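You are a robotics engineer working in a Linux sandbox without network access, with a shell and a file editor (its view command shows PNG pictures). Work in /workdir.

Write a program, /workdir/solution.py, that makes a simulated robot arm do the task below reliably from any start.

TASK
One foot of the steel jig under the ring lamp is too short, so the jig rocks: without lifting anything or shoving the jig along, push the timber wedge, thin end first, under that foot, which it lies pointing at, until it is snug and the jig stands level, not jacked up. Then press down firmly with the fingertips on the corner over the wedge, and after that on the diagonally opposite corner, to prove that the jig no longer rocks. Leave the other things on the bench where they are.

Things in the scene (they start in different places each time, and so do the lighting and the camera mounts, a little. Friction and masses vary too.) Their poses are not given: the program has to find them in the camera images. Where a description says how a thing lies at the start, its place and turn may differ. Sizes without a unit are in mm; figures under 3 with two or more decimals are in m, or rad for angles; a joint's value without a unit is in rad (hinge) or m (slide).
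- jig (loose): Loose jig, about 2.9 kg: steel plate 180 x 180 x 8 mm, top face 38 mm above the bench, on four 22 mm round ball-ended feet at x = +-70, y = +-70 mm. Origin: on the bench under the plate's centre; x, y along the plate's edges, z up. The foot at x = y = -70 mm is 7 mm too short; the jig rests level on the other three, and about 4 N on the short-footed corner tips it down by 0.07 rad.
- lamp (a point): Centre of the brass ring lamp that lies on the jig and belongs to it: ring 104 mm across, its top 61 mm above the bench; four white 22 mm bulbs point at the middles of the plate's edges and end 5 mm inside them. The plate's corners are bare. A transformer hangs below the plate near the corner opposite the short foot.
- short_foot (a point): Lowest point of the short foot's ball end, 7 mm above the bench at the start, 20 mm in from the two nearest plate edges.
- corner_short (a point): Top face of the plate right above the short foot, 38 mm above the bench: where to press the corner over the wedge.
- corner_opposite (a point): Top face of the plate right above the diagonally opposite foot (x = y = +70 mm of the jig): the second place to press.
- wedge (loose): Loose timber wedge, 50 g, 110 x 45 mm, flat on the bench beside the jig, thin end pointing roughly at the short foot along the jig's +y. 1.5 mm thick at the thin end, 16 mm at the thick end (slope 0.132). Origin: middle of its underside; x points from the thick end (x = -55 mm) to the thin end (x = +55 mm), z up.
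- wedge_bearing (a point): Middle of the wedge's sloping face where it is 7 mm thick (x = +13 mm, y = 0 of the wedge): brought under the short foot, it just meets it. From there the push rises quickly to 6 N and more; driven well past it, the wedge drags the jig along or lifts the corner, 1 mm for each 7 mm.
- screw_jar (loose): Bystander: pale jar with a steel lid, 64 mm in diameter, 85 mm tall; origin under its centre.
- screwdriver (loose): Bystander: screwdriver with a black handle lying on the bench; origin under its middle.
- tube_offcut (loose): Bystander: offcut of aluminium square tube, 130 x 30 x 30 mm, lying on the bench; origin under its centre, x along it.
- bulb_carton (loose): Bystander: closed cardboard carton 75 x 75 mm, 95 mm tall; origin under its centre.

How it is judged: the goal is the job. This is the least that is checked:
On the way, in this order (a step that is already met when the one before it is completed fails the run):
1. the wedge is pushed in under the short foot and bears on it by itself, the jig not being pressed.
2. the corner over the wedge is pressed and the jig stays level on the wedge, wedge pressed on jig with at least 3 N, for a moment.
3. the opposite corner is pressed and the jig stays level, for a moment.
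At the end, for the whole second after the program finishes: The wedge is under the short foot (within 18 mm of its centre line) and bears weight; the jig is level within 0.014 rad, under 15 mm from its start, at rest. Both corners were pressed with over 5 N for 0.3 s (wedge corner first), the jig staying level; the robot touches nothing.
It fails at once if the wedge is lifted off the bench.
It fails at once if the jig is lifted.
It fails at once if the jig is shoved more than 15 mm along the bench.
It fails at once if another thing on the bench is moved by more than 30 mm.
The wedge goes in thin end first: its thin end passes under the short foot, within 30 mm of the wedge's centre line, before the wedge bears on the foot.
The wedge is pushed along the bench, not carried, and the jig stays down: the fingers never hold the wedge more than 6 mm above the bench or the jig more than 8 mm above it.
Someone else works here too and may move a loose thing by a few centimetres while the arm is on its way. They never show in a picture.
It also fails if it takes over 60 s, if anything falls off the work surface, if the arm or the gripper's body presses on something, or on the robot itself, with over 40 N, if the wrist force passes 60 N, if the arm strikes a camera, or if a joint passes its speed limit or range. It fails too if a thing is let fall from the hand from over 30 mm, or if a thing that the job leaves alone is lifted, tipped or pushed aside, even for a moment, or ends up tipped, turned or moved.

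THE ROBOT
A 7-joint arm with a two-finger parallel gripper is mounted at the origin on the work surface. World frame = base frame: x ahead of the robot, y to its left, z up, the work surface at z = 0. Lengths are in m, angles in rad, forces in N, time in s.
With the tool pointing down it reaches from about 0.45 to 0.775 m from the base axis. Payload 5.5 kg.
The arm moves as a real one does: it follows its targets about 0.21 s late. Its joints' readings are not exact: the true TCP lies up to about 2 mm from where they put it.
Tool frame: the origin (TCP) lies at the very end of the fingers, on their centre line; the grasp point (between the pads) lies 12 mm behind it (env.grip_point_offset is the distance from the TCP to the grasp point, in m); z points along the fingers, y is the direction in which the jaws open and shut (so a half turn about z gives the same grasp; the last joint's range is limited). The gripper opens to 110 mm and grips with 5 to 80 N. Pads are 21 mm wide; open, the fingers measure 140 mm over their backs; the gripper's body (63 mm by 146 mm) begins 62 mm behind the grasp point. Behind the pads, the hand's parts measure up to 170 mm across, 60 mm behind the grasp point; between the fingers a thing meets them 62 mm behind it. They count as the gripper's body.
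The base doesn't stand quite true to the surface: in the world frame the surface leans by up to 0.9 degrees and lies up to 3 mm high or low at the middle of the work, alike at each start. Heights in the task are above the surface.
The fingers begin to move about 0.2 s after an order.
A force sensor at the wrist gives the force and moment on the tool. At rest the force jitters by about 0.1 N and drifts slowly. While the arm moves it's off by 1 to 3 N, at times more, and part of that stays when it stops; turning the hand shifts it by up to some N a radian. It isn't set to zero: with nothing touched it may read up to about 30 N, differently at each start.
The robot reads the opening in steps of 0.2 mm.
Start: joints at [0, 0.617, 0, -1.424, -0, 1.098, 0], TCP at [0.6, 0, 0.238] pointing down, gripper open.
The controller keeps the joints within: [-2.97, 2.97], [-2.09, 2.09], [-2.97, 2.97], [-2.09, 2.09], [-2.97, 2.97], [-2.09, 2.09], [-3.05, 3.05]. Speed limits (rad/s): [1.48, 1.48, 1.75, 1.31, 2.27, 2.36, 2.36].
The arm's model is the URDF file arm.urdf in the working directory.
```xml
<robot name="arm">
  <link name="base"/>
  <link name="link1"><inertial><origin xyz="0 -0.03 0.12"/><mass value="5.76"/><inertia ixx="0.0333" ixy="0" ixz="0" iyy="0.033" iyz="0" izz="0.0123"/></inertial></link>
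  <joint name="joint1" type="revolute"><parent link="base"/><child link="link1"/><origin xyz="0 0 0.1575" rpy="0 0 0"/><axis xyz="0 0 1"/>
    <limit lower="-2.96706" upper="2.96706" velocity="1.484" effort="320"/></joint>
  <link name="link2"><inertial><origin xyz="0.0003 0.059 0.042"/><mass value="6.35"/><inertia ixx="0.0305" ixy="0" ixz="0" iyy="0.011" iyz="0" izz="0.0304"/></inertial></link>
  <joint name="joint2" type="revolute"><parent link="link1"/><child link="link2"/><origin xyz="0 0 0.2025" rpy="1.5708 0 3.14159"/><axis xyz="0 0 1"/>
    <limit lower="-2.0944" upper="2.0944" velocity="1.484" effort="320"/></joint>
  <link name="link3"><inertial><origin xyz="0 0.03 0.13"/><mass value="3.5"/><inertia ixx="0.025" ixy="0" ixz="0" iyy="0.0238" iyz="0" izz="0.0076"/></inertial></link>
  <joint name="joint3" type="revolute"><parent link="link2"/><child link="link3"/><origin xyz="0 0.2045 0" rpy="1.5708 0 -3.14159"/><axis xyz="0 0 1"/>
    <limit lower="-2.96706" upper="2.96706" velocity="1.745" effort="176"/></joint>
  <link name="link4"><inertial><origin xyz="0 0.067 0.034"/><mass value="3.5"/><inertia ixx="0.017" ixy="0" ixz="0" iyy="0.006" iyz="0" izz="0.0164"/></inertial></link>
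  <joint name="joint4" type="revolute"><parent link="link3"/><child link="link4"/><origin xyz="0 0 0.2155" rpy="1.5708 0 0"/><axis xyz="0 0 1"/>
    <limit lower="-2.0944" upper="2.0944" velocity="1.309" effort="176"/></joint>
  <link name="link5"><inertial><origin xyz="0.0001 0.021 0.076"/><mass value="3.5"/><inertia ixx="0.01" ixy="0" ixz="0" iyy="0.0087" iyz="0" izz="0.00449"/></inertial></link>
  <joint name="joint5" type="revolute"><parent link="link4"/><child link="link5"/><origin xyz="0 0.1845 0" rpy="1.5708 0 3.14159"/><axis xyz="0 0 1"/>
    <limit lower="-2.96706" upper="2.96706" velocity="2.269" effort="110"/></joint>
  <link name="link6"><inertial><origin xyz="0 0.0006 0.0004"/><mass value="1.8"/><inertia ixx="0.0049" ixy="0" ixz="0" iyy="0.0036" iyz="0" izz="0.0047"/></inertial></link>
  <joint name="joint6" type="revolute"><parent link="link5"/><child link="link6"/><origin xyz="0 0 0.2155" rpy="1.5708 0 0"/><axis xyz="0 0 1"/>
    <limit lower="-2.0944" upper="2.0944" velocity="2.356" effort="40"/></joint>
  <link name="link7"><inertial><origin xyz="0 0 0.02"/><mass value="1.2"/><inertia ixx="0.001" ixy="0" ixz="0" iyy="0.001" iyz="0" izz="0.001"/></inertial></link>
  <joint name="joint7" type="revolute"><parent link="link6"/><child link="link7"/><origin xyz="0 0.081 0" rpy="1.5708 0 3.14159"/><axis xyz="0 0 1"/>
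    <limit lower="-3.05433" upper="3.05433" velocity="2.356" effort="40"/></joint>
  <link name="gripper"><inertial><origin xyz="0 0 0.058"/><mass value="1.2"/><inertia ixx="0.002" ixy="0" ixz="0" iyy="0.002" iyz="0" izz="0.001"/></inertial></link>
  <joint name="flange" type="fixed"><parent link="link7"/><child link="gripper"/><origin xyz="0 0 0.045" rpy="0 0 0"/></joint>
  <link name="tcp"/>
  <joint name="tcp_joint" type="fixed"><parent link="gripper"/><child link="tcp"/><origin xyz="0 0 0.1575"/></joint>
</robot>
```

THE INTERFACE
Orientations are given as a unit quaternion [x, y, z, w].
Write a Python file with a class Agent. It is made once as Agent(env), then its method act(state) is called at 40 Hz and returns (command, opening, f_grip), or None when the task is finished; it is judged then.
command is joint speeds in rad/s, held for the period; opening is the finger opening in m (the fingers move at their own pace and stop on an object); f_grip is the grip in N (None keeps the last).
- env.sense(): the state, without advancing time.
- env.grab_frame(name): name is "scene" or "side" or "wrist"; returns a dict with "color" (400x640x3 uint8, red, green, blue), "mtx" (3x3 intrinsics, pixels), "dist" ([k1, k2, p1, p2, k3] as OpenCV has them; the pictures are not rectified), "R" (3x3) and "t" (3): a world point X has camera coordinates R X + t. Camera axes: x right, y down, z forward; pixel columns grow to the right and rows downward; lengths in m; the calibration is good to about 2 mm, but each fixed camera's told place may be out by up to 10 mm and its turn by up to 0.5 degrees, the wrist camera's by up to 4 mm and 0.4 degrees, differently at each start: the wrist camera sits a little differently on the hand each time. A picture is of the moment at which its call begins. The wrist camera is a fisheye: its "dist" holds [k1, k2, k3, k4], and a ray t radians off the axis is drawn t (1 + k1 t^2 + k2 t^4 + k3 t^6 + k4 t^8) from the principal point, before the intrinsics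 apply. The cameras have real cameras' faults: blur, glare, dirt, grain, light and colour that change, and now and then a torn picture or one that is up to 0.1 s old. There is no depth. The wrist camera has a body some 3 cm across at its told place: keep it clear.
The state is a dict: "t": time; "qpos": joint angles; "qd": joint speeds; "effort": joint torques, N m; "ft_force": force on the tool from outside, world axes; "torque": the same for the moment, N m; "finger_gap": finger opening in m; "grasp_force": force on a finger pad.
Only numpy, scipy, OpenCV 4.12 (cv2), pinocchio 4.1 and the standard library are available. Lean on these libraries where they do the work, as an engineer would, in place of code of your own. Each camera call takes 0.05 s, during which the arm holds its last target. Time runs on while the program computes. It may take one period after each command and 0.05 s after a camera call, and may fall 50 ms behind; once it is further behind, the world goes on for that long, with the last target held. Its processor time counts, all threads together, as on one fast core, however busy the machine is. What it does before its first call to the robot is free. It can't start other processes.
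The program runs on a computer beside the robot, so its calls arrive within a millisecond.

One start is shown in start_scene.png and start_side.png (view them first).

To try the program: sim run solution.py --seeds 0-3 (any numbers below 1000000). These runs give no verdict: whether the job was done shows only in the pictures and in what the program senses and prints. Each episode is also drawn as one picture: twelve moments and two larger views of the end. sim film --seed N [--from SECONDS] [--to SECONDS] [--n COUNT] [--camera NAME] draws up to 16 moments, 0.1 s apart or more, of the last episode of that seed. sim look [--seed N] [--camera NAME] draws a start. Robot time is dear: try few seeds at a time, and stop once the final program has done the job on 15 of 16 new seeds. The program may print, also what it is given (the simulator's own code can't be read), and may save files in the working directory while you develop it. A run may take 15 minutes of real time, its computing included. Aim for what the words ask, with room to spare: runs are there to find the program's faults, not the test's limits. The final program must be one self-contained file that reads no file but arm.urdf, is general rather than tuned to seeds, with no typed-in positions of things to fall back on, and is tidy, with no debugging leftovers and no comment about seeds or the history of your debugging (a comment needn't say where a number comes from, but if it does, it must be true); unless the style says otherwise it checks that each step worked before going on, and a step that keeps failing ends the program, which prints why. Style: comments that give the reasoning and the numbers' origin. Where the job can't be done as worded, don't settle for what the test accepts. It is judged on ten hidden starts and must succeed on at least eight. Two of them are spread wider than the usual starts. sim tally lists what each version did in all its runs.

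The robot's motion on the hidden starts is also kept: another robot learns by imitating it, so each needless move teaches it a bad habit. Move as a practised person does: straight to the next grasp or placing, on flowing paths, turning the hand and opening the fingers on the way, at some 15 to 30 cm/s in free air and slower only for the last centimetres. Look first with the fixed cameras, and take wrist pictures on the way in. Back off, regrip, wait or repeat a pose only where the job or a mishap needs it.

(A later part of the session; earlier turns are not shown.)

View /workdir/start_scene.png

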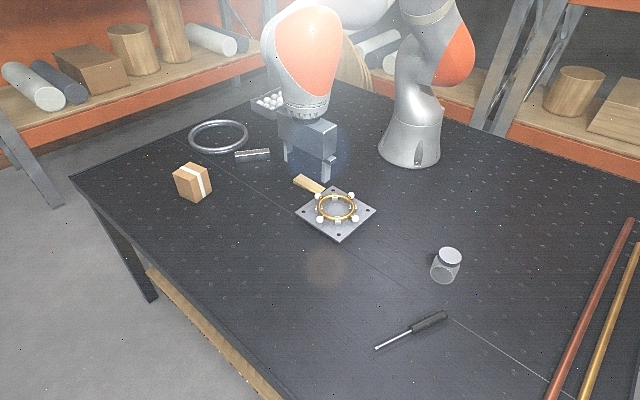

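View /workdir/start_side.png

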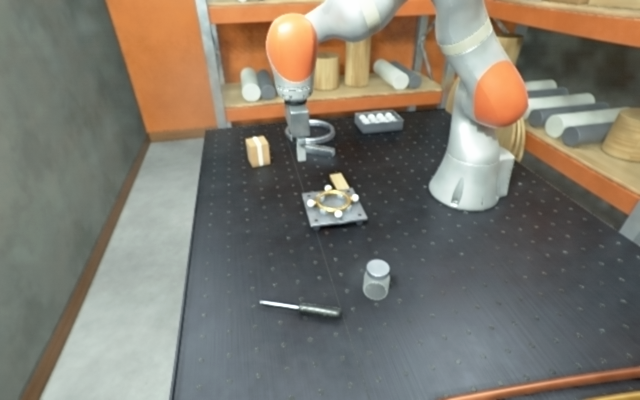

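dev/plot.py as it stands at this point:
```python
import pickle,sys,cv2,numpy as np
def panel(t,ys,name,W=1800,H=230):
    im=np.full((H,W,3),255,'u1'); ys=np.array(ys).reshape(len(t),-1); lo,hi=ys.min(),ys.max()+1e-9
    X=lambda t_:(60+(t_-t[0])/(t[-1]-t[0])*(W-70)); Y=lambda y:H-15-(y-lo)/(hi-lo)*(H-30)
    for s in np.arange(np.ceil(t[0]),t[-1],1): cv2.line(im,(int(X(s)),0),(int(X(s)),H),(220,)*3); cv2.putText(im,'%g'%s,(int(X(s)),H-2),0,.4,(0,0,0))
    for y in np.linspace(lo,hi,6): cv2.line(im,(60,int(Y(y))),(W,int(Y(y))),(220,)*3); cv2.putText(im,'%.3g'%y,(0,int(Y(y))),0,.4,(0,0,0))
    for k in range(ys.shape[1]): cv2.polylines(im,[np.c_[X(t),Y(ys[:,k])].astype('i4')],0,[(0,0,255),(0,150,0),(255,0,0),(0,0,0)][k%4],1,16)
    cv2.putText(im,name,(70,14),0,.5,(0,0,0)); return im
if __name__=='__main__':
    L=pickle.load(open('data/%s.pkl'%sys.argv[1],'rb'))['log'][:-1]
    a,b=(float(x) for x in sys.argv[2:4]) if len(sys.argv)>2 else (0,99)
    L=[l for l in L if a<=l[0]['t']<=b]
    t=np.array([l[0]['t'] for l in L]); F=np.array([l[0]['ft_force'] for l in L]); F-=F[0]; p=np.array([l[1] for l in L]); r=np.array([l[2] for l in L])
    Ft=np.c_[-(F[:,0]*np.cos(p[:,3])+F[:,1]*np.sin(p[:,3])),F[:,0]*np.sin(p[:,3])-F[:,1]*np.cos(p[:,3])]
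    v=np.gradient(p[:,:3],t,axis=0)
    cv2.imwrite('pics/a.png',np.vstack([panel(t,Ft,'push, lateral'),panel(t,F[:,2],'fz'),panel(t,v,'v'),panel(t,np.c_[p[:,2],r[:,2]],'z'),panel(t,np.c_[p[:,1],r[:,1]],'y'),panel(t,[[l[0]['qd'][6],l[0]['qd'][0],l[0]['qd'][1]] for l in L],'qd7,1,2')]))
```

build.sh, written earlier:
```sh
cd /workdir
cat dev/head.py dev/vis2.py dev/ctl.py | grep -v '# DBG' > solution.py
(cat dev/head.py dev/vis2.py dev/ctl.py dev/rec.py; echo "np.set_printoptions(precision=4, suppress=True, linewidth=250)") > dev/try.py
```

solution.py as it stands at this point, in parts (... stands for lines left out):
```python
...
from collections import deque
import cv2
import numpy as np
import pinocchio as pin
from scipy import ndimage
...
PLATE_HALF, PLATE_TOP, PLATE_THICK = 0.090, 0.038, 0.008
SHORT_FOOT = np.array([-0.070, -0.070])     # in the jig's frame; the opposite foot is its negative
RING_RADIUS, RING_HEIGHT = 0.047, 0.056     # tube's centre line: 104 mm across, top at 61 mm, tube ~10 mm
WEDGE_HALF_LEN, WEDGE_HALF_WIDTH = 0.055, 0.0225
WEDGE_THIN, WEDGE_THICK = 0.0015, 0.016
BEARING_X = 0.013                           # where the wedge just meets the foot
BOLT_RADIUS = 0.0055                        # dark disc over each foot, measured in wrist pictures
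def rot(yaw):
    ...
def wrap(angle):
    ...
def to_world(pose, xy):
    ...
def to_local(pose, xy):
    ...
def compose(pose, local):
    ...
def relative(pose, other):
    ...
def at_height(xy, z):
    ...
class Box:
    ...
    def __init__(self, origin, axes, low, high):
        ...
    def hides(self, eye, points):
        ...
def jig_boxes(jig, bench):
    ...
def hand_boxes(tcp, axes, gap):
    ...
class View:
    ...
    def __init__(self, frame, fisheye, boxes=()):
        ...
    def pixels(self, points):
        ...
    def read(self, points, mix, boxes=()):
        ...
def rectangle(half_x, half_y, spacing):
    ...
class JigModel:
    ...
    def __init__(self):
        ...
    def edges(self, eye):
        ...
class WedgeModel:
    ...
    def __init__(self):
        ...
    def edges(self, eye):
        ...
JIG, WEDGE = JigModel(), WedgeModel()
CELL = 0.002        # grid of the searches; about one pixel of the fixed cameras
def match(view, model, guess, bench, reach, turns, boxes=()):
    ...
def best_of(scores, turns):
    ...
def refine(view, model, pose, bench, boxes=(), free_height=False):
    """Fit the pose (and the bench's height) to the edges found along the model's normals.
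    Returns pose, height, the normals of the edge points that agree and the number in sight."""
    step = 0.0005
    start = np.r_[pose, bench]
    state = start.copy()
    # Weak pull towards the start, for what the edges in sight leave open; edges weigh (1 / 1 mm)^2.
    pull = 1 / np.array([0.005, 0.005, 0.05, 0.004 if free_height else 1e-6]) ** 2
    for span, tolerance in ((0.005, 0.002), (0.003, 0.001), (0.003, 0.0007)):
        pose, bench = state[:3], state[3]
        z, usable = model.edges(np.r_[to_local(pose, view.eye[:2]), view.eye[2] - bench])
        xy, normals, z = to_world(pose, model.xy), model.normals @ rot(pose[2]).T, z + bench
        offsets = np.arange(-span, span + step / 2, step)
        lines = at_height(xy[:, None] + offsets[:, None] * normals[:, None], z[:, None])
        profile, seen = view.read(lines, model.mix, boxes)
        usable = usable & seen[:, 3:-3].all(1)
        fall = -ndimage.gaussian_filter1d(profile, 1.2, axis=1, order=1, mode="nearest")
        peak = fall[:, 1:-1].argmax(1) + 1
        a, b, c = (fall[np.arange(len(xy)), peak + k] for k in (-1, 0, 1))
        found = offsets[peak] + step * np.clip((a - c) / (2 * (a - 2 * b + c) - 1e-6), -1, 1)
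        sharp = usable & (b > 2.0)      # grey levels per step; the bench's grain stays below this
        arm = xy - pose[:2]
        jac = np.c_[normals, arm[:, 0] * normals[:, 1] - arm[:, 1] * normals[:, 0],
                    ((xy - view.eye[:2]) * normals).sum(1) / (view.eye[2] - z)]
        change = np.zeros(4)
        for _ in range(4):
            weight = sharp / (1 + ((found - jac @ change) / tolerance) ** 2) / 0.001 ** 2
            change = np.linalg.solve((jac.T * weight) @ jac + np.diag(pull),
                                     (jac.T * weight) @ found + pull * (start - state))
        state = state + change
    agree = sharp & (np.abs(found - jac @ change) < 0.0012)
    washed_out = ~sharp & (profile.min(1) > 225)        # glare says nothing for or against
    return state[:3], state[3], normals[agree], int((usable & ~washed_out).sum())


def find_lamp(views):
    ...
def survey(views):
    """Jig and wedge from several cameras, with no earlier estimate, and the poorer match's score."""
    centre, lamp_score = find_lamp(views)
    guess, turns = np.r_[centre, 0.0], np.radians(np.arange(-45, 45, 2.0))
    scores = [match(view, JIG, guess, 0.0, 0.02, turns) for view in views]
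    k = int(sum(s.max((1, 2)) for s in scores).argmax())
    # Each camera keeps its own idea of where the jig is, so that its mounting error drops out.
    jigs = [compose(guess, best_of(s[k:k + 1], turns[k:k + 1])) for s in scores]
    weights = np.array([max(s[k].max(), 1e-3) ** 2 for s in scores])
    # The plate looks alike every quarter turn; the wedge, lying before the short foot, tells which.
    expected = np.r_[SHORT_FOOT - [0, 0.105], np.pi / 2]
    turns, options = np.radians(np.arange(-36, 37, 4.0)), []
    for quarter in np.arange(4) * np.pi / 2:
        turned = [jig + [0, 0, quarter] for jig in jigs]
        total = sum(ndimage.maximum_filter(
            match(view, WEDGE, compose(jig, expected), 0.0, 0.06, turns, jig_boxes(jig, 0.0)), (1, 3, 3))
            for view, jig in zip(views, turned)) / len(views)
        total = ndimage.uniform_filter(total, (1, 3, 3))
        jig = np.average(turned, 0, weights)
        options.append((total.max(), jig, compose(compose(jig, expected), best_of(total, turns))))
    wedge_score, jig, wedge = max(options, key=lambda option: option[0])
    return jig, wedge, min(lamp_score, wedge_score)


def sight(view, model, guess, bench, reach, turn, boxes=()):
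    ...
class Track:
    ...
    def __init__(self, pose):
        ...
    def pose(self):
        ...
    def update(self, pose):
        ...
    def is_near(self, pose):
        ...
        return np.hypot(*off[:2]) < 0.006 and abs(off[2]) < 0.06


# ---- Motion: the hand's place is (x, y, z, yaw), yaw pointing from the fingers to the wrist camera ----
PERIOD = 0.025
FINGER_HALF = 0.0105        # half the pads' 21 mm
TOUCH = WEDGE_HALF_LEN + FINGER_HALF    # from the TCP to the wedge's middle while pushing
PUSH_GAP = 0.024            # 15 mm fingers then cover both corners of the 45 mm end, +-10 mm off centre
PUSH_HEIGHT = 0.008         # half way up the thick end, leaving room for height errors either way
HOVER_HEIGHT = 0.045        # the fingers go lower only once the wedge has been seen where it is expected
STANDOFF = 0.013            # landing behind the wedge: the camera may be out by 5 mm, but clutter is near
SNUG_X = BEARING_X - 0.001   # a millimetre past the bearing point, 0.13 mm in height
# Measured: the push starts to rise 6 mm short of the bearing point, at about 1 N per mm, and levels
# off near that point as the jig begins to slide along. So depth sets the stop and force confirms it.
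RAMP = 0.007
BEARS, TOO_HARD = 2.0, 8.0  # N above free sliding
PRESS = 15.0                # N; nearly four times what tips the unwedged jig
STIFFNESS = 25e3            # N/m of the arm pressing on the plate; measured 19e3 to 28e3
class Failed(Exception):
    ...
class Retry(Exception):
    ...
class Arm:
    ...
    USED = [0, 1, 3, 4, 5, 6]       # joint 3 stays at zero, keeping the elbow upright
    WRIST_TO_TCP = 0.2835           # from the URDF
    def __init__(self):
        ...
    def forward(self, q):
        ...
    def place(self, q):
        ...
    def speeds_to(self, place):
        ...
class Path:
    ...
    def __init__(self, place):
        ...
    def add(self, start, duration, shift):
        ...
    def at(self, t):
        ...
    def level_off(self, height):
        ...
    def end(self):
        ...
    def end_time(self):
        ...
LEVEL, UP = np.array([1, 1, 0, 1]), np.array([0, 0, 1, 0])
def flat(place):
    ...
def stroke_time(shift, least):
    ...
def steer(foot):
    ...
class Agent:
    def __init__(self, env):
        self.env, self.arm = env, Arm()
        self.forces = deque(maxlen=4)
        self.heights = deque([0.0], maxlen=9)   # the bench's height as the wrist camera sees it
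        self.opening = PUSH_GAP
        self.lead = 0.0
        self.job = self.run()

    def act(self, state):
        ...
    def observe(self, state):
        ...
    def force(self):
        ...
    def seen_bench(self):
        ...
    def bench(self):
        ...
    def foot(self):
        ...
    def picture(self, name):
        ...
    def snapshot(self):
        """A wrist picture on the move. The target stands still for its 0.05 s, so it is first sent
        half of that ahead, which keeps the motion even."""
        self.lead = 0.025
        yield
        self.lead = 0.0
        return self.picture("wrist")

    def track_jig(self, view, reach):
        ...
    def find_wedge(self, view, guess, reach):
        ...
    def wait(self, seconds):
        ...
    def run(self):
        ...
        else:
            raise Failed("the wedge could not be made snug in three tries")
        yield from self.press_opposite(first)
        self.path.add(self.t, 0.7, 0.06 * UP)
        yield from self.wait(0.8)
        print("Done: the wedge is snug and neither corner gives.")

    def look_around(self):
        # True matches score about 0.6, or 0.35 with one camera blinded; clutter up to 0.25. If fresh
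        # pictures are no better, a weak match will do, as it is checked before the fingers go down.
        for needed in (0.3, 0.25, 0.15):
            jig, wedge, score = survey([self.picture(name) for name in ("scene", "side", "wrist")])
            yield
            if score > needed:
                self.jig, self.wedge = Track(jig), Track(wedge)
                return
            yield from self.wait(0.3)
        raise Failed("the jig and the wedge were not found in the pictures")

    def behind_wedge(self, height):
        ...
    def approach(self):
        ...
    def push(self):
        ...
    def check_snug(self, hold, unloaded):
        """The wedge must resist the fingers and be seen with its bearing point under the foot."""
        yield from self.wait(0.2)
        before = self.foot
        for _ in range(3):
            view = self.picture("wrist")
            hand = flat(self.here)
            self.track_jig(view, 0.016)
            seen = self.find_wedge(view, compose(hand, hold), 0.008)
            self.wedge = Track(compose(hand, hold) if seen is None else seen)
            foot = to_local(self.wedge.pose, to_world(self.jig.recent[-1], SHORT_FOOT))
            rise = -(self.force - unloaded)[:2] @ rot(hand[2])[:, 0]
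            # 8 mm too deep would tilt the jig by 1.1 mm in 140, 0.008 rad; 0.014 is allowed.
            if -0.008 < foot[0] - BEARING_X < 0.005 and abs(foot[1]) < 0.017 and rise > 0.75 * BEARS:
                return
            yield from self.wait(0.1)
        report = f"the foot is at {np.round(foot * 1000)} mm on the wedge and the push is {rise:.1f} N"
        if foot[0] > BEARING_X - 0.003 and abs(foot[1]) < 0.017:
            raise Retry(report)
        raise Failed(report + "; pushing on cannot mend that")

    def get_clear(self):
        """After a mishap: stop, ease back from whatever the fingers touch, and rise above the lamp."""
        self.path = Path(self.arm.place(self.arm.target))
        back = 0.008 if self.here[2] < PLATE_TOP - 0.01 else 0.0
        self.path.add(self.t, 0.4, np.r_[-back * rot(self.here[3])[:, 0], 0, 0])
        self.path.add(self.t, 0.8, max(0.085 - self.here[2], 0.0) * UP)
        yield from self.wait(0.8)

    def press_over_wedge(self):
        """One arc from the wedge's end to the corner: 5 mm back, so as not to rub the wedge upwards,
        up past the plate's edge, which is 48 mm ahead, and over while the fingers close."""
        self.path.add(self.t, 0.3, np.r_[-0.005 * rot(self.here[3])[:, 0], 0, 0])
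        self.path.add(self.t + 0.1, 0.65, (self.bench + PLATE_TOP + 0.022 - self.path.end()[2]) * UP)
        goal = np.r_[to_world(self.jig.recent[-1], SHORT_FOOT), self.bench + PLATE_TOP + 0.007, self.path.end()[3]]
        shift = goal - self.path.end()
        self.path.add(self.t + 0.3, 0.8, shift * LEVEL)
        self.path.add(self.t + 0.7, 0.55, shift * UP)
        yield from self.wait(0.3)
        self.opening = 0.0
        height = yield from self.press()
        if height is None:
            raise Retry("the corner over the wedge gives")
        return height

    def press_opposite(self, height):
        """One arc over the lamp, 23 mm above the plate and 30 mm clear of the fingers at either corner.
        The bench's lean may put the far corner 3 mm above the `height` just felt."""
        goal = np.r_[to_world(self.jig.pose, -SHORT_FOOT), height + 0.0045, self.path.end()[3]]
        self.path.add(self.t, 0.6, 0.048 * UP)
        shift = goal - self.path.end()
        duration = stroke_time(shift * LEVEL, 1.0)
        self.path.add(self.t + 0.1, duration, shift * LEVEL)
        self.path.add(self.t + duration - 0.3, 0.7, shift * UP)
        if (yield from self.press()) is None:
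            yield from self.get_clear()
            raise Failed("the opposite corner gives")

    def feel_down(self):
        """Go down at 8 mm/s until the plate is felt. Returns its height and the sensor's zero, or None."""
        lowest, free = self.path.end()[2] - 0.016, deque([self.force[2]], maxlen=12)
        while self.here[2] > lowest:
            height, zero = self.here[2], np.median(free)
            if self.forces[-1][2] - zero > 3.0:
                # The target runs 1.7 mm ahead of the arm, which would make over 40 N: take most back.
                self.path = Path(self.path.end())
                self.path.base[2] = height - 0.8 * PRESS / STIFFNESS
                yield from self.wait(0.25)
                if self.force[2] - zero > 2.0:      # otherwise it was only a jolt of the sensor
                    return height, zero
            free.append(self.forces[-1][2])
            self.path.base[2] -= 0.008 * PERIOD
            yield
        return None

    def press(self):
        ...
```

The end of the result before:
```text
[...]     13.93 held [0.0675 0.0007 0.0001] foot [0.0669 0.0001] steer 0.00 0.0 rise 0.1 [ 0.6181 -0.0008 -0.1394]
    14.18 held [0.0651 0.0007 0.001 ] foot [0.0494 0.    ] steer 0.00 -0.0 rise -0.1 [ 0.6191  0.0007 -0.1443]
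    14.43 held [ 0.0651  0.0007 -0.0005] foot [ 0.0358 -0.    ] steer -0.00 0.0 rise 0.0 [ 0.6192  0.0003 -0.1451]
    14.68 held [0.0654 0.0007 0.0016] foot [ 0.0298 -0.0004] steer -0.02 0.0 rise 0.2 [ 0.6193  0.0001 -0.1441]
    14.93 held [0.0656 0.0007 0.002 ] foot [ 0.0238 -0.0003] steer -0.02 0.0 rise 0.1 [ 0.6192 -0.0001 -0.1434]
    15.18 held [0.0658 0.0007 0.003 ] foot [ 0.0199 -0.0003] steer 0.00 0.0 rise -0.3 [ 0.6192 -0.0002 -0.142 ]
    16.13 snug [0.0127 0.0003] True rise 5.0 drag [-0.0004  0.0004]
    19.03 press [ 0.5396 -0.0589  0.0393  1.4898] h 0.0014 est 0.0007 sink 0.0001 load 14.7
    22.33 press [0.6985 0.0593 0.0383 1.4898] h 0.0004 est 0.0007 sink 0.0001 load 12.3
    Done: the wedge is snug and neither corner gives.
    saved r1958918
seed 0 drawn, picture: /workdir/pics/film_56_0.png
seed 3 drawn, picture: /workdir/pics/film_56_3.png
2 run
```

```bash
cd /workdir; cat > dev/fault.py <<'E'

_B=Agent
class Agent(_B):
    n=0
    def find_wedge(s,view,guess,reach):
        return None if s.t<6.8 else super().find_wedge(view,guess,reach)
    def push(s):
        global SNUG_X,BEARS
        s.n+=1; keep=SNUG_X,BEARS
        if s.n==1: SNUG_X,BEARS=.036,-9
        yield from super().push()
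        SNUG_X,BEARS=keep
    def check_snug(s,*a):
        if s.n>1: yield from super().check_snug(*a)
        else: yield from s.wait(.3)
E
cat dev/try.py dev/fault.py > dev/try_f.py; sim run dev/try_f.py --seeds 5 | cut -c1-150 | awk '/jig \[/{n++; if(n%3)next}1'; python dev/plot.py r1941076
```

View /workdir/pics/a.png

```text
seed 5: ran (27.97 s, 0.19 s of it while the program computed)
  peaks (forces smoothed over 0.04 s; joint_speed as a share of its limit): {'wrist_N': 24.88, 'joint_speed': 0.66}
  printed:
    1.16 [ 0.5676 -0.0444  0.2311  0.3042] jig [ 0.6027  0.0375 -0.2245] True w [ 0.4852 -0.1103  1.2741] False -0.0030 [ 0.101  -0.0047]
    1.93 [ 0.4813 -0.1612  0.1296  1.1038] jig [ 0.597   0.0394 -0.2044] True w [ 0.4852 -0.1103  1.2741] False -0.0029 [ 0.1002 -0.0018]
    2.46 [ 0.4628 -0.1848  0.0592  1.2695] jig [ 0.6     0.0417 -0.2226] True w [ 0.4852 -0.1103  1.2741] False -0.0029 [0.1029 0.0001]
    2.98 [ 0.4622 -0.1853  0.0452  1.2741] jig [ 0.5988  0.0412 -0.2203] True w [ 0.4852 -0.1103  1.2741] False -0.0029 [0.1029 0.0001]
    3.51 [ 0.4622 -0.1853  0.045   1.2741] jig [ 0.5988  0.0412 -0.2203] True w [ 0.4852 -0.1103  1.2741] False -0.0029 [0.1029 0.0001]
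    4.03 [ 0.4622 -0.1853  0.045   1.2741] jig [ 0.5988  0.0412 -0.2203] True w [ 0.4852 -0.1103  1.2741] False -0.0029 [0.1029 0.0001]
    4.56 [ 0.4622 -0.1853  0.045   1.2741] jig [ 0.5988  0.0412 -0.2203] True w [ 0.4852 -0.1103  1.2741] False -0.0029 [0.1029 0.0001]
    5.08 [ 0.4622 -0.1853  0.045   1.2741] jig [ 0.5988  0.0412 -0.2203] True w [ 0.4852 -0.1103  1.2741] False -0.0029 [0.1029 0.0001]
    5.61 [ 0.4622 -0.1853  0.045   1.2741] jig [ 0.5988  0.0412 -0.2203] True w [ 0.4852 -0.1103  1.2741] False -0.0029 [0.1029 0.0001]
    6.13 [ 0.4622 -0.1853  0.045   1.2741] jig [ 0.5988  0.0412 -0.2203] True w [ 0.4852 -0.1103  1.2741] False -0.0029 [0.1029 0.0001]
    Trying again: the wrist camera lost the wedge
    8.54 [ 0.4621 -0.1842  0.0809  1.2733] jig [ 0.6009  0.0419 -0.2248] True w [ 0.4862 -0.102   1.2352] True -0.0029 [0.0964 0.001 ]
    9.07 [ 0.4606 -0.1767  0.0331  1.2376] jig [ 0.6008  0.042  -0.2248] True w [ 0.4859 -0.1021  1.2344] True -0.0029 [0.0966 0.001 ]
    9.77 held [ 0.0707  0.0003 -0.0033] foot [0.0715 0.0006] steer 0.01 0.0 rise 0.0 [ 0.6008  0.042  -0.2248]
    10.02 held [ 0.0678  0.0003 -0.005 ] foot [0.0583 0.0004] steer 0.01 0.0 rise -0.0 [ 0.6009  0.0429 -0.2261]
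    10.27 held [ 0.0681  0.0003 -0.0049] foot [0.049  0.0003] steer 0.01 -0.0 rise 0.1 [ 0.6009  0.0425 -0.2267]
    10.52 held [ 0.0684  0.0002 -0.0045] foot [0.0452 0.0005] steer 0.03 -0.0 rise -0.2 [ 0.6008  0.0423 -0.226 ]
    Trying again: the corner over the wedge gives
    16.77 [ 0.4961 -0.0725  0.0763  1.2328] jig [ 0.6001  0.0395 -0.2249] True w [ 0.4853 -0.1013  1.2332] False -0.0021 [0.047  0.0001]
    17.29 [ 0.4755 -0.129   0.046   1.2299] jig [ 0.6006  0.0417 -0.2242] True w [ 0.5059 -0.0437  1.2304] True -0.0020 [0.0336 0.0007]
    17.82 [ 0.4795 -0.119   0.0305  1.2305] jig [ 0.6007  0.0422 -0.2238] True w [ 0.5058 -0.0438  1.2299] True -0.0021 [0.0352 0.0005]
    18.77 held [ 0.0687  0.0002 -0.0045] foot [0.0212 0.0003] steer 0.02 -0.0 rise 0.0 [ 0.6007  0.0421 -0.2273]
    19.89 snug [0.0117 0.0014] True rise 6.3 drag [-0.0005  0.0024]
    22.57 press [ 0.5163 -0.0078  0.0395  1.2304] h 0.0017 est -0.0008 sink 0.0001 load 14.8
    25.87 press [0.6848 0.0947 0.0383 1.2304] h 0.0004 est -0.0008 sink 0.0001 load 13.2
    Done: the wedge is snug and neither corner gives.
    saved r1941076
seed 5 drawn, picture: /workdir/pics/film_57_5.png
1 run
```

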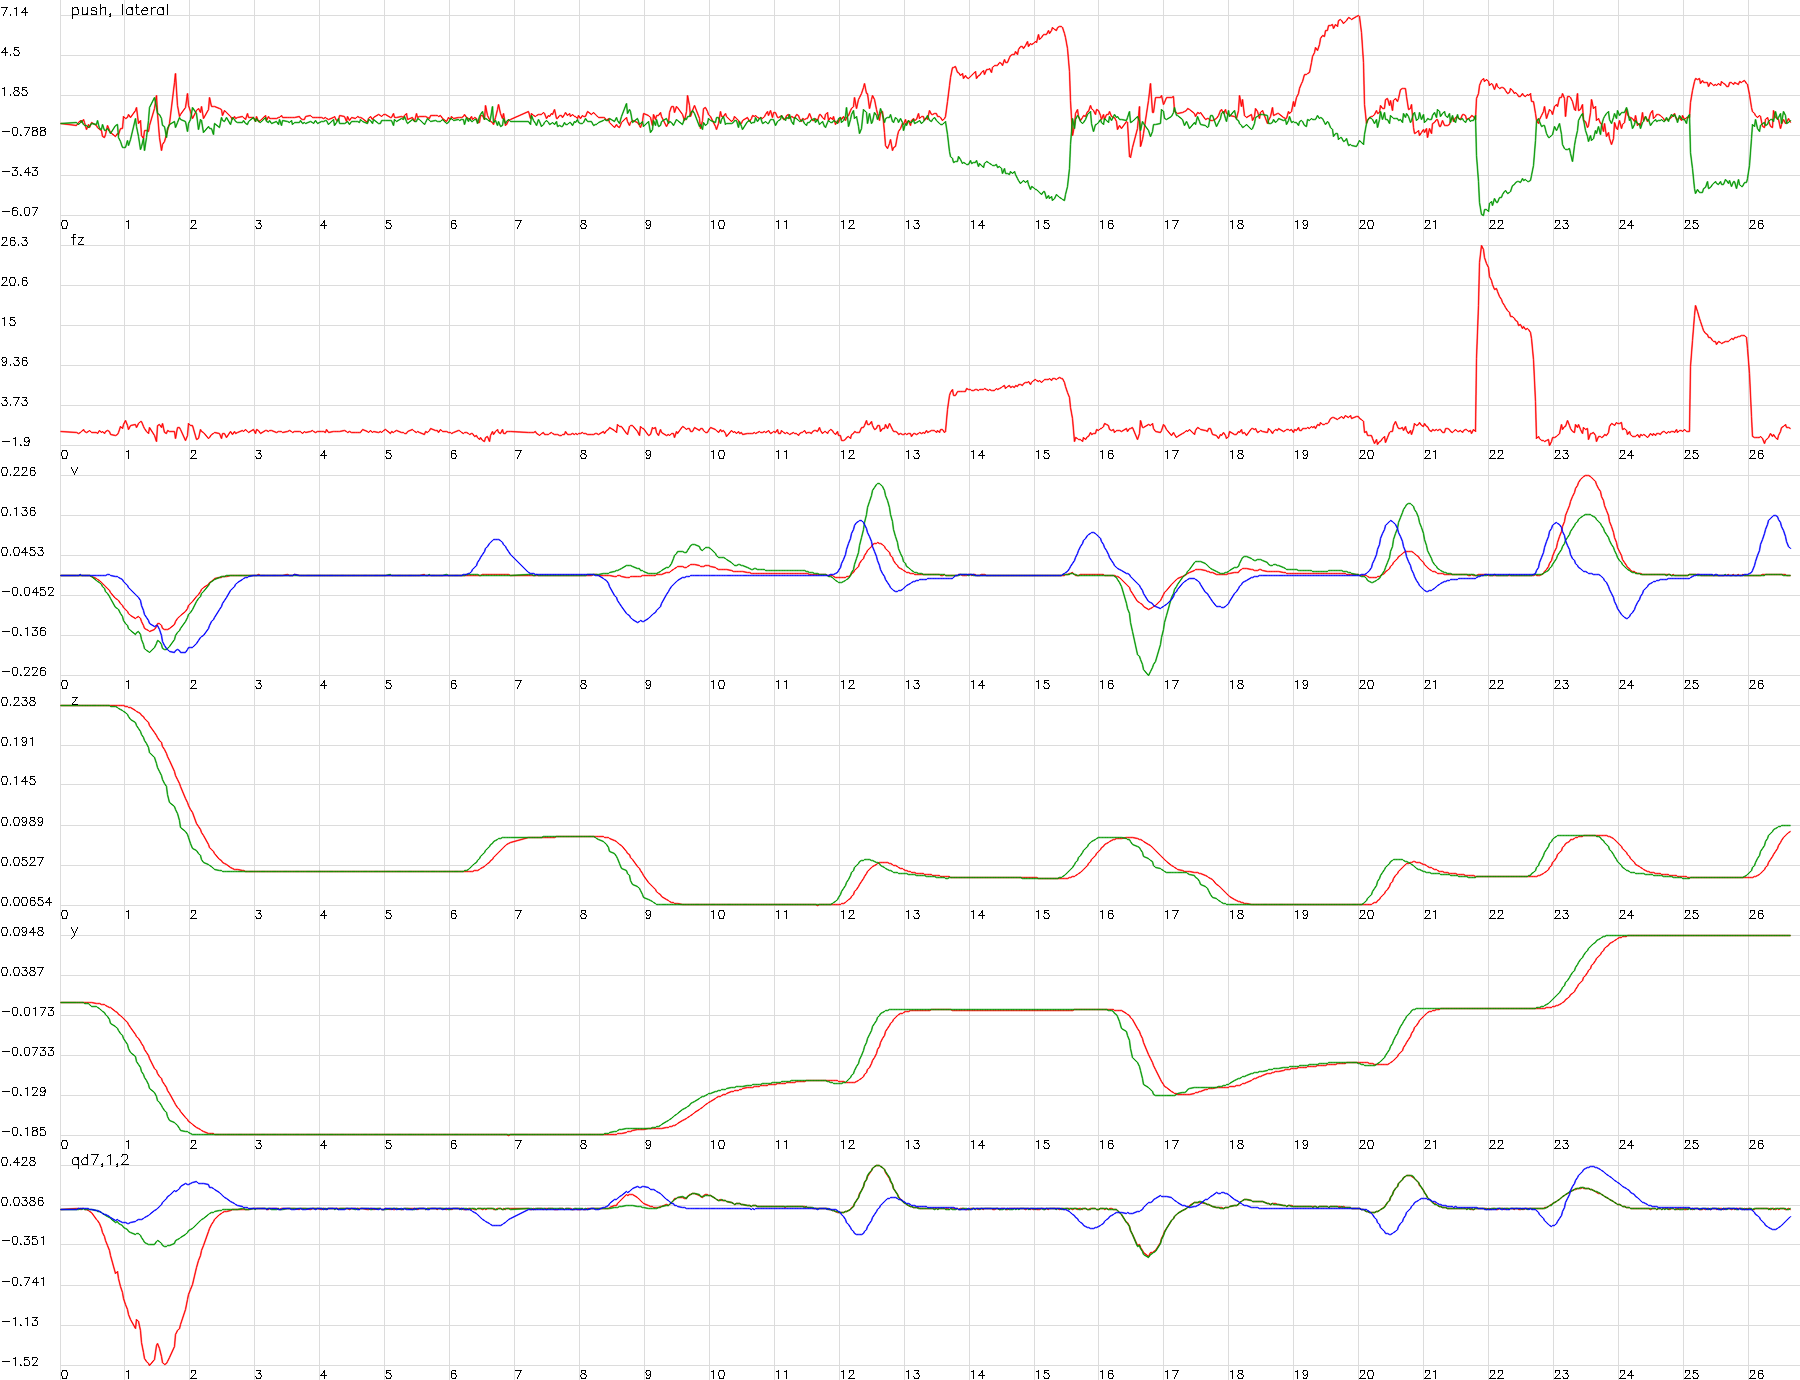

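```bash
cd /workdir; python - <<'E'
s=open('dev/ctl.py').read()
s='\n'.join(l for l in s.split('\n') if '# DBG' not in l)
s=s.replace('''            # 8 mm too deep would''','''            report = (f"the foot is at x = {foot[0] * 1000:.1f}, y = {foot[1] * 1000:.1f} mm on the wedge, "
                      f"which resists with {rise:.1f} N")
            # 8 mm too deep would''').replace('''        report = f"the foot is at {np.round(foot * 1000)} mm on the wedge and the push is {rise:.1f} N"\n''','')
s=s.replace('''rise > 0.75 * BEARS:
                return''','''rise > 0.75 * BEARS:
                print("Snug:", report)
                return''').replace("        before = self.foot\n","")
s=s.replace('''            yield
        return height
''','''            yield
        print(f"Pressed with {load:.1f} N; the corner yields {(height - self.here[2]) * 1000:.2f} mm")
        return height
''')
s=s.replace('''        self.lead = 0.0
        self.job''','''        self.lead = 0.0
        self.state = self.t = self.here = self.path = self.jig = self.wedge = None
        self.job''')
s=s.replace('''rise above the lamp."""
''','''rise above the lamp."""
        if self.here[2] > 0.08:
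            return
''')
s=s.replace('''    def look_around(self):
''','''    def look_around(self):
        """Find jig and wedge with all cameras, the arm standing still."""
''')
s=s.replace('''        """One arc over the lamp, 23 mm above the plate and 30 mm clear of the fingers at either corner.
''','''        """One arc over the lamp, which stands up to 30 mm above the plate; the arc rises 48 mm.
''')
s=s.replace("PUSH_GAP = 0.024            # 15 mm fingers then cover both corners of the 45 mm end, +-10 mm off centre","PUSH_GAP = 0.024            # fingers 12 to 27 mm either side: both meet the 45 mm end if 10 mm off centre")
s=s.replace('''        goal = np.r_[to_world(self.jig.recent[-1], SHORT_FOOT), self.bench + PLATE_TOP + 0.007, self.path.end()[3]]
''','''        # The arc ends 7 mm above the plate, as its height is known to only 4 mm or so.
        goal = np.r_[self.foot, self.bench + PLATE_TOP + 0.007, self.path.end()[3]]
''')
open('dev/ctl.py','w').write(s)
s=open('dev/vis2.py').read()
s=s.replace("# grey levels per step; the bench's grain stays below this","# grey levels per step; anything weaker is taken for grain")
s=s.replace('''    expected = np.r_[''','''    # The search covers 60 mm and 36 degrees about a wedge whose thin end is 50 mm from the foot.
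    expected = np.r_[''')
open('dev/vis2.py','w').write(s)
E
sh dev/build.sh; sed -n '/^def survey/,$p' solution.py; awk 'length>120' solution.py
```

```text
def survey(views):
    """Jig and wedge from several cameras, with no earlier estimate, and the poorer match's score."""
    centre, lamp_score = find_lamp(views)
    guess, turns = np.r_[centre, 0.0], np.radians(np.arange(-45, 45, 2.0))
    scores = [match(view, JIG, guess, 0.0, 0.02, turns) for view in views]
    k = int(sum(s.max((1, 2)) for s in scores).argmax())
    # Each camera keeps its own idea of where the jig is, so that its mounting error drops out.
    jigs = [compose(guess, best_of(s[k:k + 1], turns[k:k + 1])) for s in scores]
    weights = np.array([max(s[k].max(), 1e-3) ** 2 for s in scores])
    # The plate looks alike every quarter turn; the wedge, lying before the short foot, tells which.
    # The search covers 60 mm and 36 degrees about a wedge whose thin end is 50 mm from the foot.
    expected = np.r_[SHORT_FOOT - [0, 0.105], np.pi / 2]
    turns, options = np.radians(np.arange(-36, 37, 4.0)), []
    for quarter in np.arange(4) * np.pi / 2:
        turned = [jig + [0, 0, quarter] for jig in jigs]
        total = sum(ndimage.maximum_filter(
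            match(view, WEDGE, compose(jig, expected), 0.0, 0.06, turns, jig_boxes(jig, 0.0)), (1, 3, 3))
            for view, jig in zip(views, turned)) / len(views)
        total = ndimage.uniform_filter(total, (1, 3, 3))
        jig = np.average(turned, 0, weights)
        options.append((total.max(), jig, compose(compose(jig, expected), best_of(total, turns))))
    wedge_score, jig, wedge = max(options, key=lambda option: option[0])
    return jig, wedge, min(lamp_score, wedge_score)


def sight(view, model, guess, bench, reach, turn, boxes=()):
    """Look for a thing within `reach` and `turn` of `guess` in a wrist picture.
    Returns its pose, the bench's height and the number of edge points that agree, or None."""
    turns = np.linspace(-turn, turn, 2 * round(turn / model.turn_step) + 1)
    pose = compose(guess, best_of(match(view, model, guess, bench, reach, turns, boxes), turns))
    pose, bench, normals, in_sight = refine(view, model, pose, bench, boxes, free_height=model is JIG)
    # A true fit explains most of the edges in sight, and is pinned by a few points in every
    # direction: the wedge's long sides alone would let it slide.
    if len(normals) < max(14, 0.55 * in_sight) or np.linalg.eigvalsh(normals.T @ normals)[0] < 3.5:
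        return None
    return pose, bench, len(normals)


class Track:
    """Pose of a thing as the median of its last three sightings: one stale or torn picture is
    outvoted, while a real move is followed after two."""

    def __init__(self, pose):
        self.recent = deque([pose] * 2, maxlen=3)
        self.confirmed = False

    @property
    def pose(self):
        return np.median(self.recent, 0)

    def update(self, pose):
        if pose is not None:
            self.recent.append(pose)
        self.confirmed = pose is not None and self.is_near(pose)

    def is_near(self, pose):
        off = relative(self.pose, pose)
        return np.hypot(*off[:2]) < 0.006 and abs(off[2]) < 0.06


# ---- Motion: the hand's place is (x, y, z, yaw), yaw pointing from the fingers to the wrist camera ----
PERIOD = 0.025
FINGER_HALF = 0.0105        # half the pads' 21 mm
TOUCH = WEDGE_HALF_LEN + FINGER_HALF    # from the TCP to the wedge's middle while pushing
PUSH_GAP = 0.024            # fingers 12 to 27 mm either side: both meet the 45 mm end if 10 mm off centre
PUSH_HEIGHT = 0.008         # half way up the thick end, leaving room for height errors either way
HOVER_HEIGHT = 0.045        # the fingers go lower only once the wedge has been seen where it is expected
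STANDOFF = 0.013            # landing behind the wedge: the camera may be out by 5 mm, but clutter is near
SNUG_X = BEARING_X - 0.001   # a millimetre past the bearing point, 0.13 mm in height
# Measured: the push starts to rise 6 mm short of the bearing point, at about 1 N per mm, and levels
# off near that point as the jig begins to slide along. So depth sets the stop and force confirms it.
RAMP = 0.007
BEARS, TOO_HARD = 2.0, 8.0  # N above free sliding
PRESS = 15.0                # N; nearly four times what tips the unwedged jig
STIFFNESS = 25e3            # N/m of the arm pressing on the plate; measured 19e3 to 28e3


class Failed(Exception):
    """The job cannot go on."""


class Retry(Exception):
    """A mishap that a fresh approach to the wedge may put right."""


class Arm:
    """Kinematics, and the joint target that the speed commands add up to."""
    USED = [0, 1, 3, 4, 5, 6]       # joint 3 stays at zero, keeping the elbow upright
    WRIST_TO_TCP = 0.2835           # from the URDF

    def __init__(self):
        self.model = pin.buildModelFromUrdf("arm.urdf")
        self.data = self.model.createData()
        self.tcp = self.model.getFrameId("tcp")
        self.target = None

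    def forward(self, q):
        pin.framesForwardKinematics(self.model, self.data, q)
        return self.data.oMf[self.tcp].copy()

    def place(self, q):
        frame = self.forward(q)
        return np.r_[frame.translation, np.arctan2(-frame.rotation[1, 0], -frame.rotation[0, 0])]

    def speeds_to(self, place):
        # The hand points down, but leans if the wrist would leave the ring that the elbow allows.
        radius = np.hypot(*place[:2])
        lean = np.arcsin((np.clip(radius, 0.425, 0.785) - radius) / self.WRIST_TO_TCP)
        axes = (pin.exp3(lean * np.array([-place[1], place[0], 0]) / radius)
                @ pin.rpy.rpyToMatrix(0, np.pi, place[3]))
        q = self.target.copy()
        for _ in range(3):
            frame = self.forward(q)
            error = np.r_[place[:3] - frame.translation, pin.log3(axes @ frame.rotation.T)]
            jac = pin.computeFrameJacobian(self.model, self.data, q, self.tcp, pin.LOCAL_WORLD_ALIGNED)
            jac = jac[:, self.USED]
            q[self.USED] += np.linalg.solve(jac.T @ jac + 1e-5 * np.eye(6), jac.T @ error)
        q = np.clip(q, self.model.lowerPositionLimit + 0.02, self.model.upperPositionLimit - 0.02)
        speeds = (q - self.target) / PERIOD
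        speeds /= max(1.0, np.max(np.abs(speeds) / (0.9 * self.model.velocityLimit)))
        self.target = self.target + speeds * PERIOD
        return speeds


class Path:
    """Overlapping minimum-jerk strokes; their sum flows, and a correction is just one more stroke.
    Feedback moves go straight into `base`."""

    def __init__(self, place):
        self.base, self.strokes = np.array(place), []

    def add(self, start, duration, shift):
        self.strokes.append((start, duration, np.array(shift, float)))

    def at(self, t):
        place = self.base.copy()
        for start, duration, shift in self.strokes:
            s = min(max((t - start) / duration, 0.0), 1.0)
            place += shift * s ** 3 * (10 - 15 * s + 6 * s * s)
        return place

    def level_off(self, height):
        """Drop all vertical motion and hold `height` from now on."""
        for _, _, shift in self.strokes:
            shift[2] = 0.0
        self.base[2] = height

    def end(self):
        return self.at(np.inf)

    def end_time(self):
        return max((start + duration for start, duration, _ in self.strokes), default=0.0)


LEVEL, UP = np.array([1, 1, 0, 1]), np.array([0, 0, 1, 0])


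def flat(place):
    return place[[0, 1, 3]]


def stroke_time(shift, least):
    """Time for a stroke that peaks (1.875 x its mean speed) at 0.28 m/s and 1.6 rad/s at most."""
    return max(least, 1.875 * np.linalg.norm(shift[:3]) / 0.28, 1.875 * abs(shift[3]) / 1.6)


def steer(foot):
    """Sideways drift and turn about the thin end, per metre pushed, that bring the wedge's centre
    line under `foot` (wedge's frame) before they touch.
    The wedge stays flat against the fingers while the push's line, through its centre of mass 40 mm
    ahead, passes between them: a drift of up to about 0.5, of which two thirds are used. What that leaves
    is made up by turning, to the foot while it is ahead of the thin end, and back afterwards."""
    run = foot[0] - BEARING_X - RAMP
    if run <= 0:
        return 0.0, 0.0
    drift = np.clip(foot[1] / max(run - 0.005, 0.015), -0.33, 0.33)
    excess = np.sign(foot[1]) * max(abs(foot[1]) - 0.33 * run - 0.002, 0.0)
    lever, last_lever = foot[0] - WEDGE_HALF_LEN, WEDGE_HALF_LEN - BEARING_X - RAMP
    leverage = (lever * abs(lever) + last_lever ** 2) / 2       # integral of |lever| over the run
    turn = np.clip(excess / max(leverage, 2e-4), -7.0, 7.0)     # 7 rad/m keeps the fingers from slipping
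    return drift, turn * np.clip(lever / 0.008, -1, 1)


class Agent:
    def __init__(self, env):
        self.env, self.arm = env, Arm()
        self.forces = deque(maxlen=4)
        self.heights = deque([0.0], maxlen=9)   # the bench's height as the wrist camera sees it
        self.opening = PUSH_GAP
        self.lead = 0.0
        self.state = self.t = self.here = self.path = self.jig = self.wedge = None
        self.job = self.run()

    def act(self, state):
        self.observe(state)
        try:
            next(self.job)
        except StopIteration:
            return None
        except Failed as why:
            print("Stopped:", why)
            return None
        now = self.env.sense()["t"]     # pictures take time
        return self.arm.speeds_to(self.path.at(now + PERIOD + self.lead)), self.opening, 10.0

    # ---- Sensing ----
    def observe(self, state):
        self.state, self.t = state, state["t"]
        self.here = self.arm.place(state["qpos"])
        self.forces.append(np.array(state["ft_force"]))

    @property
    def force(self):
        return np.mean(self.forces, 0)

    @property
    def seen_bench(self):
        return np.median(self.heights)

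    @property
    def bench(self):
        """The base's z = 0 and the camera's estimate are each good to 3 or 4 mm, so take their mean."""
        return np.clip(self.seen_bench / 2, -0.003, 0.003)

    @property
    def foot(self):
        return to_world(self.jig.pose, SHORT_FOOT)

    def picture(self, name):
        # Down behind the wedge the fingers hide nothing, and masking them would cut off its thick end.
        hand, low = self.arm.forward(self.state["qpos"]), self.here[2] < 0.025
        boxes = [] if low else hand_boxes(hand.translation, hand.rotation, self.state["finger_gap"])
        return View(self.env.grab_frame(name), name == "wrist", boxes)

    def snapshot(self):
        """A wrist picture on the move. The target stands still for its 0.05 s, so it is first sent
        half of that ahead, which keeps the motion even."""
        self.lead = 0.025
        yield
        self.lead = 0.0
        return self.picture("wrist")

    def track_jig(self, view, reach):
        found = sight(view, JIG, self.jig.pose, self.seen_bench, reach, 4 * reach)
        if found is None:
            return self.jig.update(None)
        pose, height, agree = found
        if agree >= 45:                 # a good part of the plate: its size in the picture gives the height
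            self.heights.append(height)
        glimpse = agree < 30            # enough to notice a move, but less exact than the earlier views
        self.jig.update(self.jig.pose if glimpse and self.jig.is_near(pose) else pose)

    def find_wedge(self, view, guess, reach):
        boxes = jig_boxes(self.jig.pose, self.seen_bench)
        found = sight(view, WEDGE, guess, self.seen_bench, reach, 0.1 + 6 * reach, boxes)
        return None if found is None else found[0]

    def wait(self, seconds):
        until = self.t + seconds - 1e-6
        while self.t < until:
            yield

    # ---- The job ----
    def run(self):
        self.arm.target = np.array(self.state["qpos"])
        self.path = Path(self.here)
        yield from self.look_around()
        for _ in range(3):
            try:
                yield from self.approach()
                yield from self.push()
                first = yield from self.press_over_wedge()
                break
            except Retry as why:
                print("Trying again:", why)
                yield from self.get_clear()
        else:
            raise Failed("the wedge could not be made snug in three tries")
        yield from self.press_opposite(first)
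        self.path.add(self.t, 0.7, 0.06 * UP)
        yield from self.wait(0.8)
        print("Done: the wedge is snug and neither corner gives.")

    def look_around(self):
        """Find jig and wedge with all cameras, the arm standing still."""
        # True matches score about 0.6, or 0.35 with one camera blinded; clutter up to 0.25. If fresh
        # pictures are no better, a weak match will do, as it is checked before the fingers go down.
        for needed in (0.3, 0.25, 0.15):
            jig, wedge, score = survey([self.picture(name) for name in ("scene", "side", "wrist")])
            yield
            if score > needed:
                self.jig, self.wedge = Track(jig), Track(wedge)
                return
            yield from self.wait(0.3)
        raise Failed("the jig and the wedge were not found in the pictures")

    def behind_wedge(self, height):
        """Where the fingers land, with the camera over the wedge and joint 7 within its range."""
        xy = to_world(self.wedge.pose, [-TOUCH - STANDOFF, 0])
        bearing = np.arctan2(xy[1], xy[0])
        return np.r_[xy, self.bench + height, bearing + np.clip(wrap(self.wedge.pose[2] - bearing), -3.0, 3.0)]

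    def approach(self):
        """Fly in behind the wedge, re-aiming from each picture. Ends as the fingers settle."""
        self.opening = PUSH_GAP
        shift = self.behind_wedge(HOVER_HEIGHT) - self.path.end()
        duration = stroke_time(shift, 0.8)
        aimed = self.t + duration                       # when the hand will be over its landing place
        self.path.add(self.t, duration, shift * LEVEL)
        self.path.add(self.t + 0.2 * duration, duration, shift * UP)
        earliest = self.t + 1.2 * duration - 0.65       # for the last stroke down to blend with this one
        landed, misses, deadline = None, 0, earliest + 4.0
        while landed is None or self.t < max(landed - 0.3, aimed) or not self.wedge.confirmed:
            if self.t > deadline:
                yield from self.get_clear()
                yield from self.look_around()
                raise Retry("the wrist camera lost the wedge")
            yield from self.wait(0.2 if self.t < earliest - 0.4 else 0.075)
            view = yield from self.snapshot()
            seen = self.find_wedge(view, self.wedge.pose, 0.06)
            self.wedge.update(seen)
            misses = misses + 1 if seen is None else 0
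            # The arm is too stiff and slow to be saved by force if it comes down on the wedge, so
            # the descent stops at the first picture that shows the wedge near the landing place.
            in_the_way = seen is not None and to_local(seen, self.path.end()[:2])[0] > -TOUCH - 0.005
            if landed is not None and (in_the_way or misses >= 2) and self.here[2] > WEDGE_THICK:
                self.path.level_off(max(self.path.at(self.t)[2], 0.035))
                landed = None
            yield
            self.track_jig(view, 0.06)
            shift = (self.behind_wedge(0.0) - self.path.end()) * LEVEL
            size = np.linalg.norm(shift * [1, 1, 0, 0.08])      # a turn counts as the wedge's tip moves
            if size > 0.0025:
                duration = max(stroke_time(shift, 0.5), aimed - self.t)
                self.path.add(self.t, duration, shift)
                if size > 0.006:                        # smaller corrections fit within the standoff
                    aimed = self.t + duration
            if landed is None and self.wedge.confirmed and self.t > max(earliest, aimed - 0.4):
                self.path.add(self.t, 0.8, (self.behind_wedge(PUSH_HEIGHT) - self.path.end()) * UP)
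                landed = self.t + 0.8

    def push(self):
        """Push the wedge home. It is reckoned to ride on the fingers; pictures say exactly how."""
        start = flat(self.path.end())
        hold = Track(np.array([TOUCH, relative(start, self.wedge.pose)[1], 0.0]))   # wedge in the hand's frame
        speed, next_look, free = 0.0, self.t + 0.2, deque([0.0], maxlen=15)
        unloaded, last_t = self.force, self.t - PERIOD
        while True:
            hand = flat(self.path.end())
            wedge = compose(hand, hold.pose)
            foot = to_local(wedge, self.foot)
            left = foot[0] - SNUG_X
            # The sensor's zero wanders, so the push is counted from its level just before the foot.
            load = -(self.force - unloaded)[:2] @ rot(hand[2])[:, 0]
            behind = to_local(hand, self.here[:2])[0]       # the arm trails its target
            if left - behind > RAMP + 0.002:
                free.append(load)
            rise = load - np.median(free)
            if rise > TOO_HARD or load > 15.0:
                self.path.base[:2] += self.here[:2] - hand[:2]
                break
            if left < 0 and rise > BEARS or left < -0.008:
                break
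            if self.force[2] - unloaded[2] > 10.0:
                raise Retry("the fingers ran onto something")
            # 7 cm/s at most, easing off to 1 cm/s, at which the arm overruns a stop by 2 mm.
            dt, last_t = self.t - last_t, self.t
            speed = min(speed + 0.2 * dt, np.clip(2.0 * (left - 0.003), 0.010, 0.07))
            touching = to_local(start, hand[:2])[0] > STANDOFF
            drift, turn = steer(foot) if touching else (0.0, 0.0)
            step = speed * dt / np.hypot(1.0, 0.12 * turn)  # turning swings the fingers, 0.12 m from the tip
            moved = compose(wedge, [step, step * (drift - turn * WEDGE_HALF_LEN), step * turn])
            self.path.base[[0, 1, 3]] += compose(moved, relative(hold.pose, np.zeros(3))) - hand
            if self.t < next_look or left < RAMP:
                yield
                continue
            view = self.picture("wrist")
            next_look, actual = self.t + 0.25, flat(self.here)
            self.track_jig(view, 0.03)
            if to_local(start, actual[:2])[0] > STANDOFF + 0.004:
                # A short search only, or a shadow across the wedge may pass for one of its ends.
                seen = self.find_wedge(view, compose(actual, hold.pose), 0.008)
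                hold.update(None if seen is None else relative(actual, seen))
                self.wedge = Track(compose(actual, hold.pose))
                if abs(hold.pose[1]) > 0.010 or abs(hold.pose[2]) > 0.15:
                    raise Retry("the wedge is slipping off the fingers")
            yield
        yield from self.check_snug(hold.pose, unloaded - np.r_[np.median(free) * rot(hand[2])[:, 0], 0])

    def check_snug(self, hold, unloaded):
        """The wedge must resist the fingers and be seen with its bearing point under the foot."""
        yield from self.wait(0.2)
        for _ in range(3):
            view = self.picture("wrist")
            hand = flat(self.here)
            self.track_jig(view, 0.016)
            seen = self.find_wedge(view, compose(hand, hold), 0.008)
            self.wedge = Track(compose(hand, hold) if seen is None else seen)
            foot = to_local(self.wedge.pose, to_world(self.jig.recent[-1], SHORT_FOOT))
            rise = -(self.force - unloaded)[:2] @ rot(hand[2])[:, 0]
            report = (f"the foot is at x = {foot[0] * 1000:.1f}, y = {foot[1] * 1000:.1f} mm on the wedge, "
                      f"which resists with {rise:.1f} N")
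            # 8 mm too deep would tilt the jig by 1.1 mm in 140, 0.008 rad; 0.014 is allowed.
            if -0.008 < foot[0] - BEARING_X < 0.005 and abs(foot[1]) < 0.017 and rise > 0.75 * BEARS:
                print("Snug:", report)
                return
            yield from self.wait(0.1)
        if foot[0] > BEARING_X - 0.003 and abs(foot[1]) < 0.017:
            raise Retry(report)
        raise Failed(report + "; pushing on cannot mend that")

    def get_clear(self):
        """After a mishap: stop, ease back from whatever the fingers touch, and rise above the lamp."""
        if self.here[2] > 0.08:
            return
        self.path = Path(self.arm.place(self.arm.target))
        back = 0.008 if self.here[2] < PLATE_TOP - 0.01 else 0.0
        self.path.add(self.t, 0.4, np.r_[-back * rot(self.here[3])[:, 0], 0, 0])
        self.path.add(self.t, 0.8, max(0.085 - self.here[2], 0.0) * UP)
        yield from self.wait(0.8)

    def press_over_wedge(self):
        """One arc from the wedge's end to the corner: 5 mm back, so as not to rub the wedge upwards,
        up past the plate's edge, which is 48 mm ahead, and over while the fingers close."""
        self.path.add(self.t, 0.3, np.r_[-0.005 * rot(self.here[3])[:, 0], 0, 0])
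        self.path.add(self.t + 0.1, 0.65, (self.bench + PLATE_TOP + 0.022 - self.path.end()[2]) * UP)
        # The arc ends 7 mm above the plate, as its height is known to only 4 mm or so.
        goal = np.r_[self.foot, self.bench + PLATE_TOP + 0.007, self.path.end()[3]]
        shift = goal - self.path.end()
        self.path.add(self.t + 0.3, 0.8, shift * LEVEL)
        self.path.add(self.t + 0.7, 0.55, shift * UP)
        yield from self.wait(0.3)
        self.opening = 0.0
        height = yield from self.press()
        if height is None:
            raise Retry("the corner over the wedge gives")
        return height

    def press_opposite(self, height):
        """One arc over the lamp, which stands up to 30 mm above the plate; the arc rises 48 mm.
        The bench's lean may put the far corner 3 mm above the `height` just felt."""
        goal = np.r_[to_world(self.jig.pose, -SHORT_FOOT), height + 0.0045, self.path.end()[3]]
        self.path.add(self.t, 0.6, 0.048 * UP)
        shift = goal - self.path.end()
        duration = stroke_time(shift * LEVEL, 1.0)
        self.path.add(self.t + 0.1, duration, shift * LEVEL)
        self.path.add(self.t + duration - 0.3, 0.7, shift * UP)
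        if (yield from self.press()) is None:
            yield from self.get_clear()
            raise Failed("the opposite corner gives")

    def feel_down(self):
        """Go down at 8 mm/s until the plate is felt. Returns its height and the sensor's zero, or None."""
        lowest, free = self.path.end()[2] - 0.016, deque([self.force[2]], maxlen=12)
        while self.here[2] > lowest:
            height, zero = self.here[2], np.median(free)
            if self.forces[-1][2] - zero > 3.0:
                # The target runs 1.7 mm ahead of the arm, which would make over 40 N: take most back.
                self.path = Path(self.path.end())
                self.path.base[2] = height - 0.8 * PRESS / STIFFNESS
                yield from self.wait(0.25)
                if self.force[2] - zero > 2.0:      # otherwise it was only a jolt of the sensor
                    return height, zero
            free.append(self.forces[-1][2])
            self.path.base[2] -= 0.008 * PERIOD
            yield
        return None

    def press(self):
        """Feel for the plate as the arc ends, and press. Returns its height, or None if it gives."""
        yield from self.wait(self.path.end_time() - 0.1 - self.t)
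        touch = yield from self.feel_down()
        if touch is None:
            return None
        (height, zero), deadline, firm = touch, self.t + 4.0, 0.0
        while firm < 0.5:               # 0.3 s is asked for
            load = self.force[2] - zero
            # Settle on the force in about 0.4 s, slow enough for the arm's lag.
            self.path.base[2] -= (PRESS - load) / STIFFNESS * PERIOD / 0.4
            firm = firm + PERIOD if load > 0.6 * PRESS else 0.0
            # A wedged corner yields about 0.2 mm; 2 mm at a foot is the allowed tilt of 0.014 rad.
            if height - self.here[2] > 0.0015 or self.t > deadline:
                return None
            yield
        print(f"Pressed with {load:.1f} N; the corner yields {(height - self.here[2]) * 1000:.2f} mm")
        return height
```

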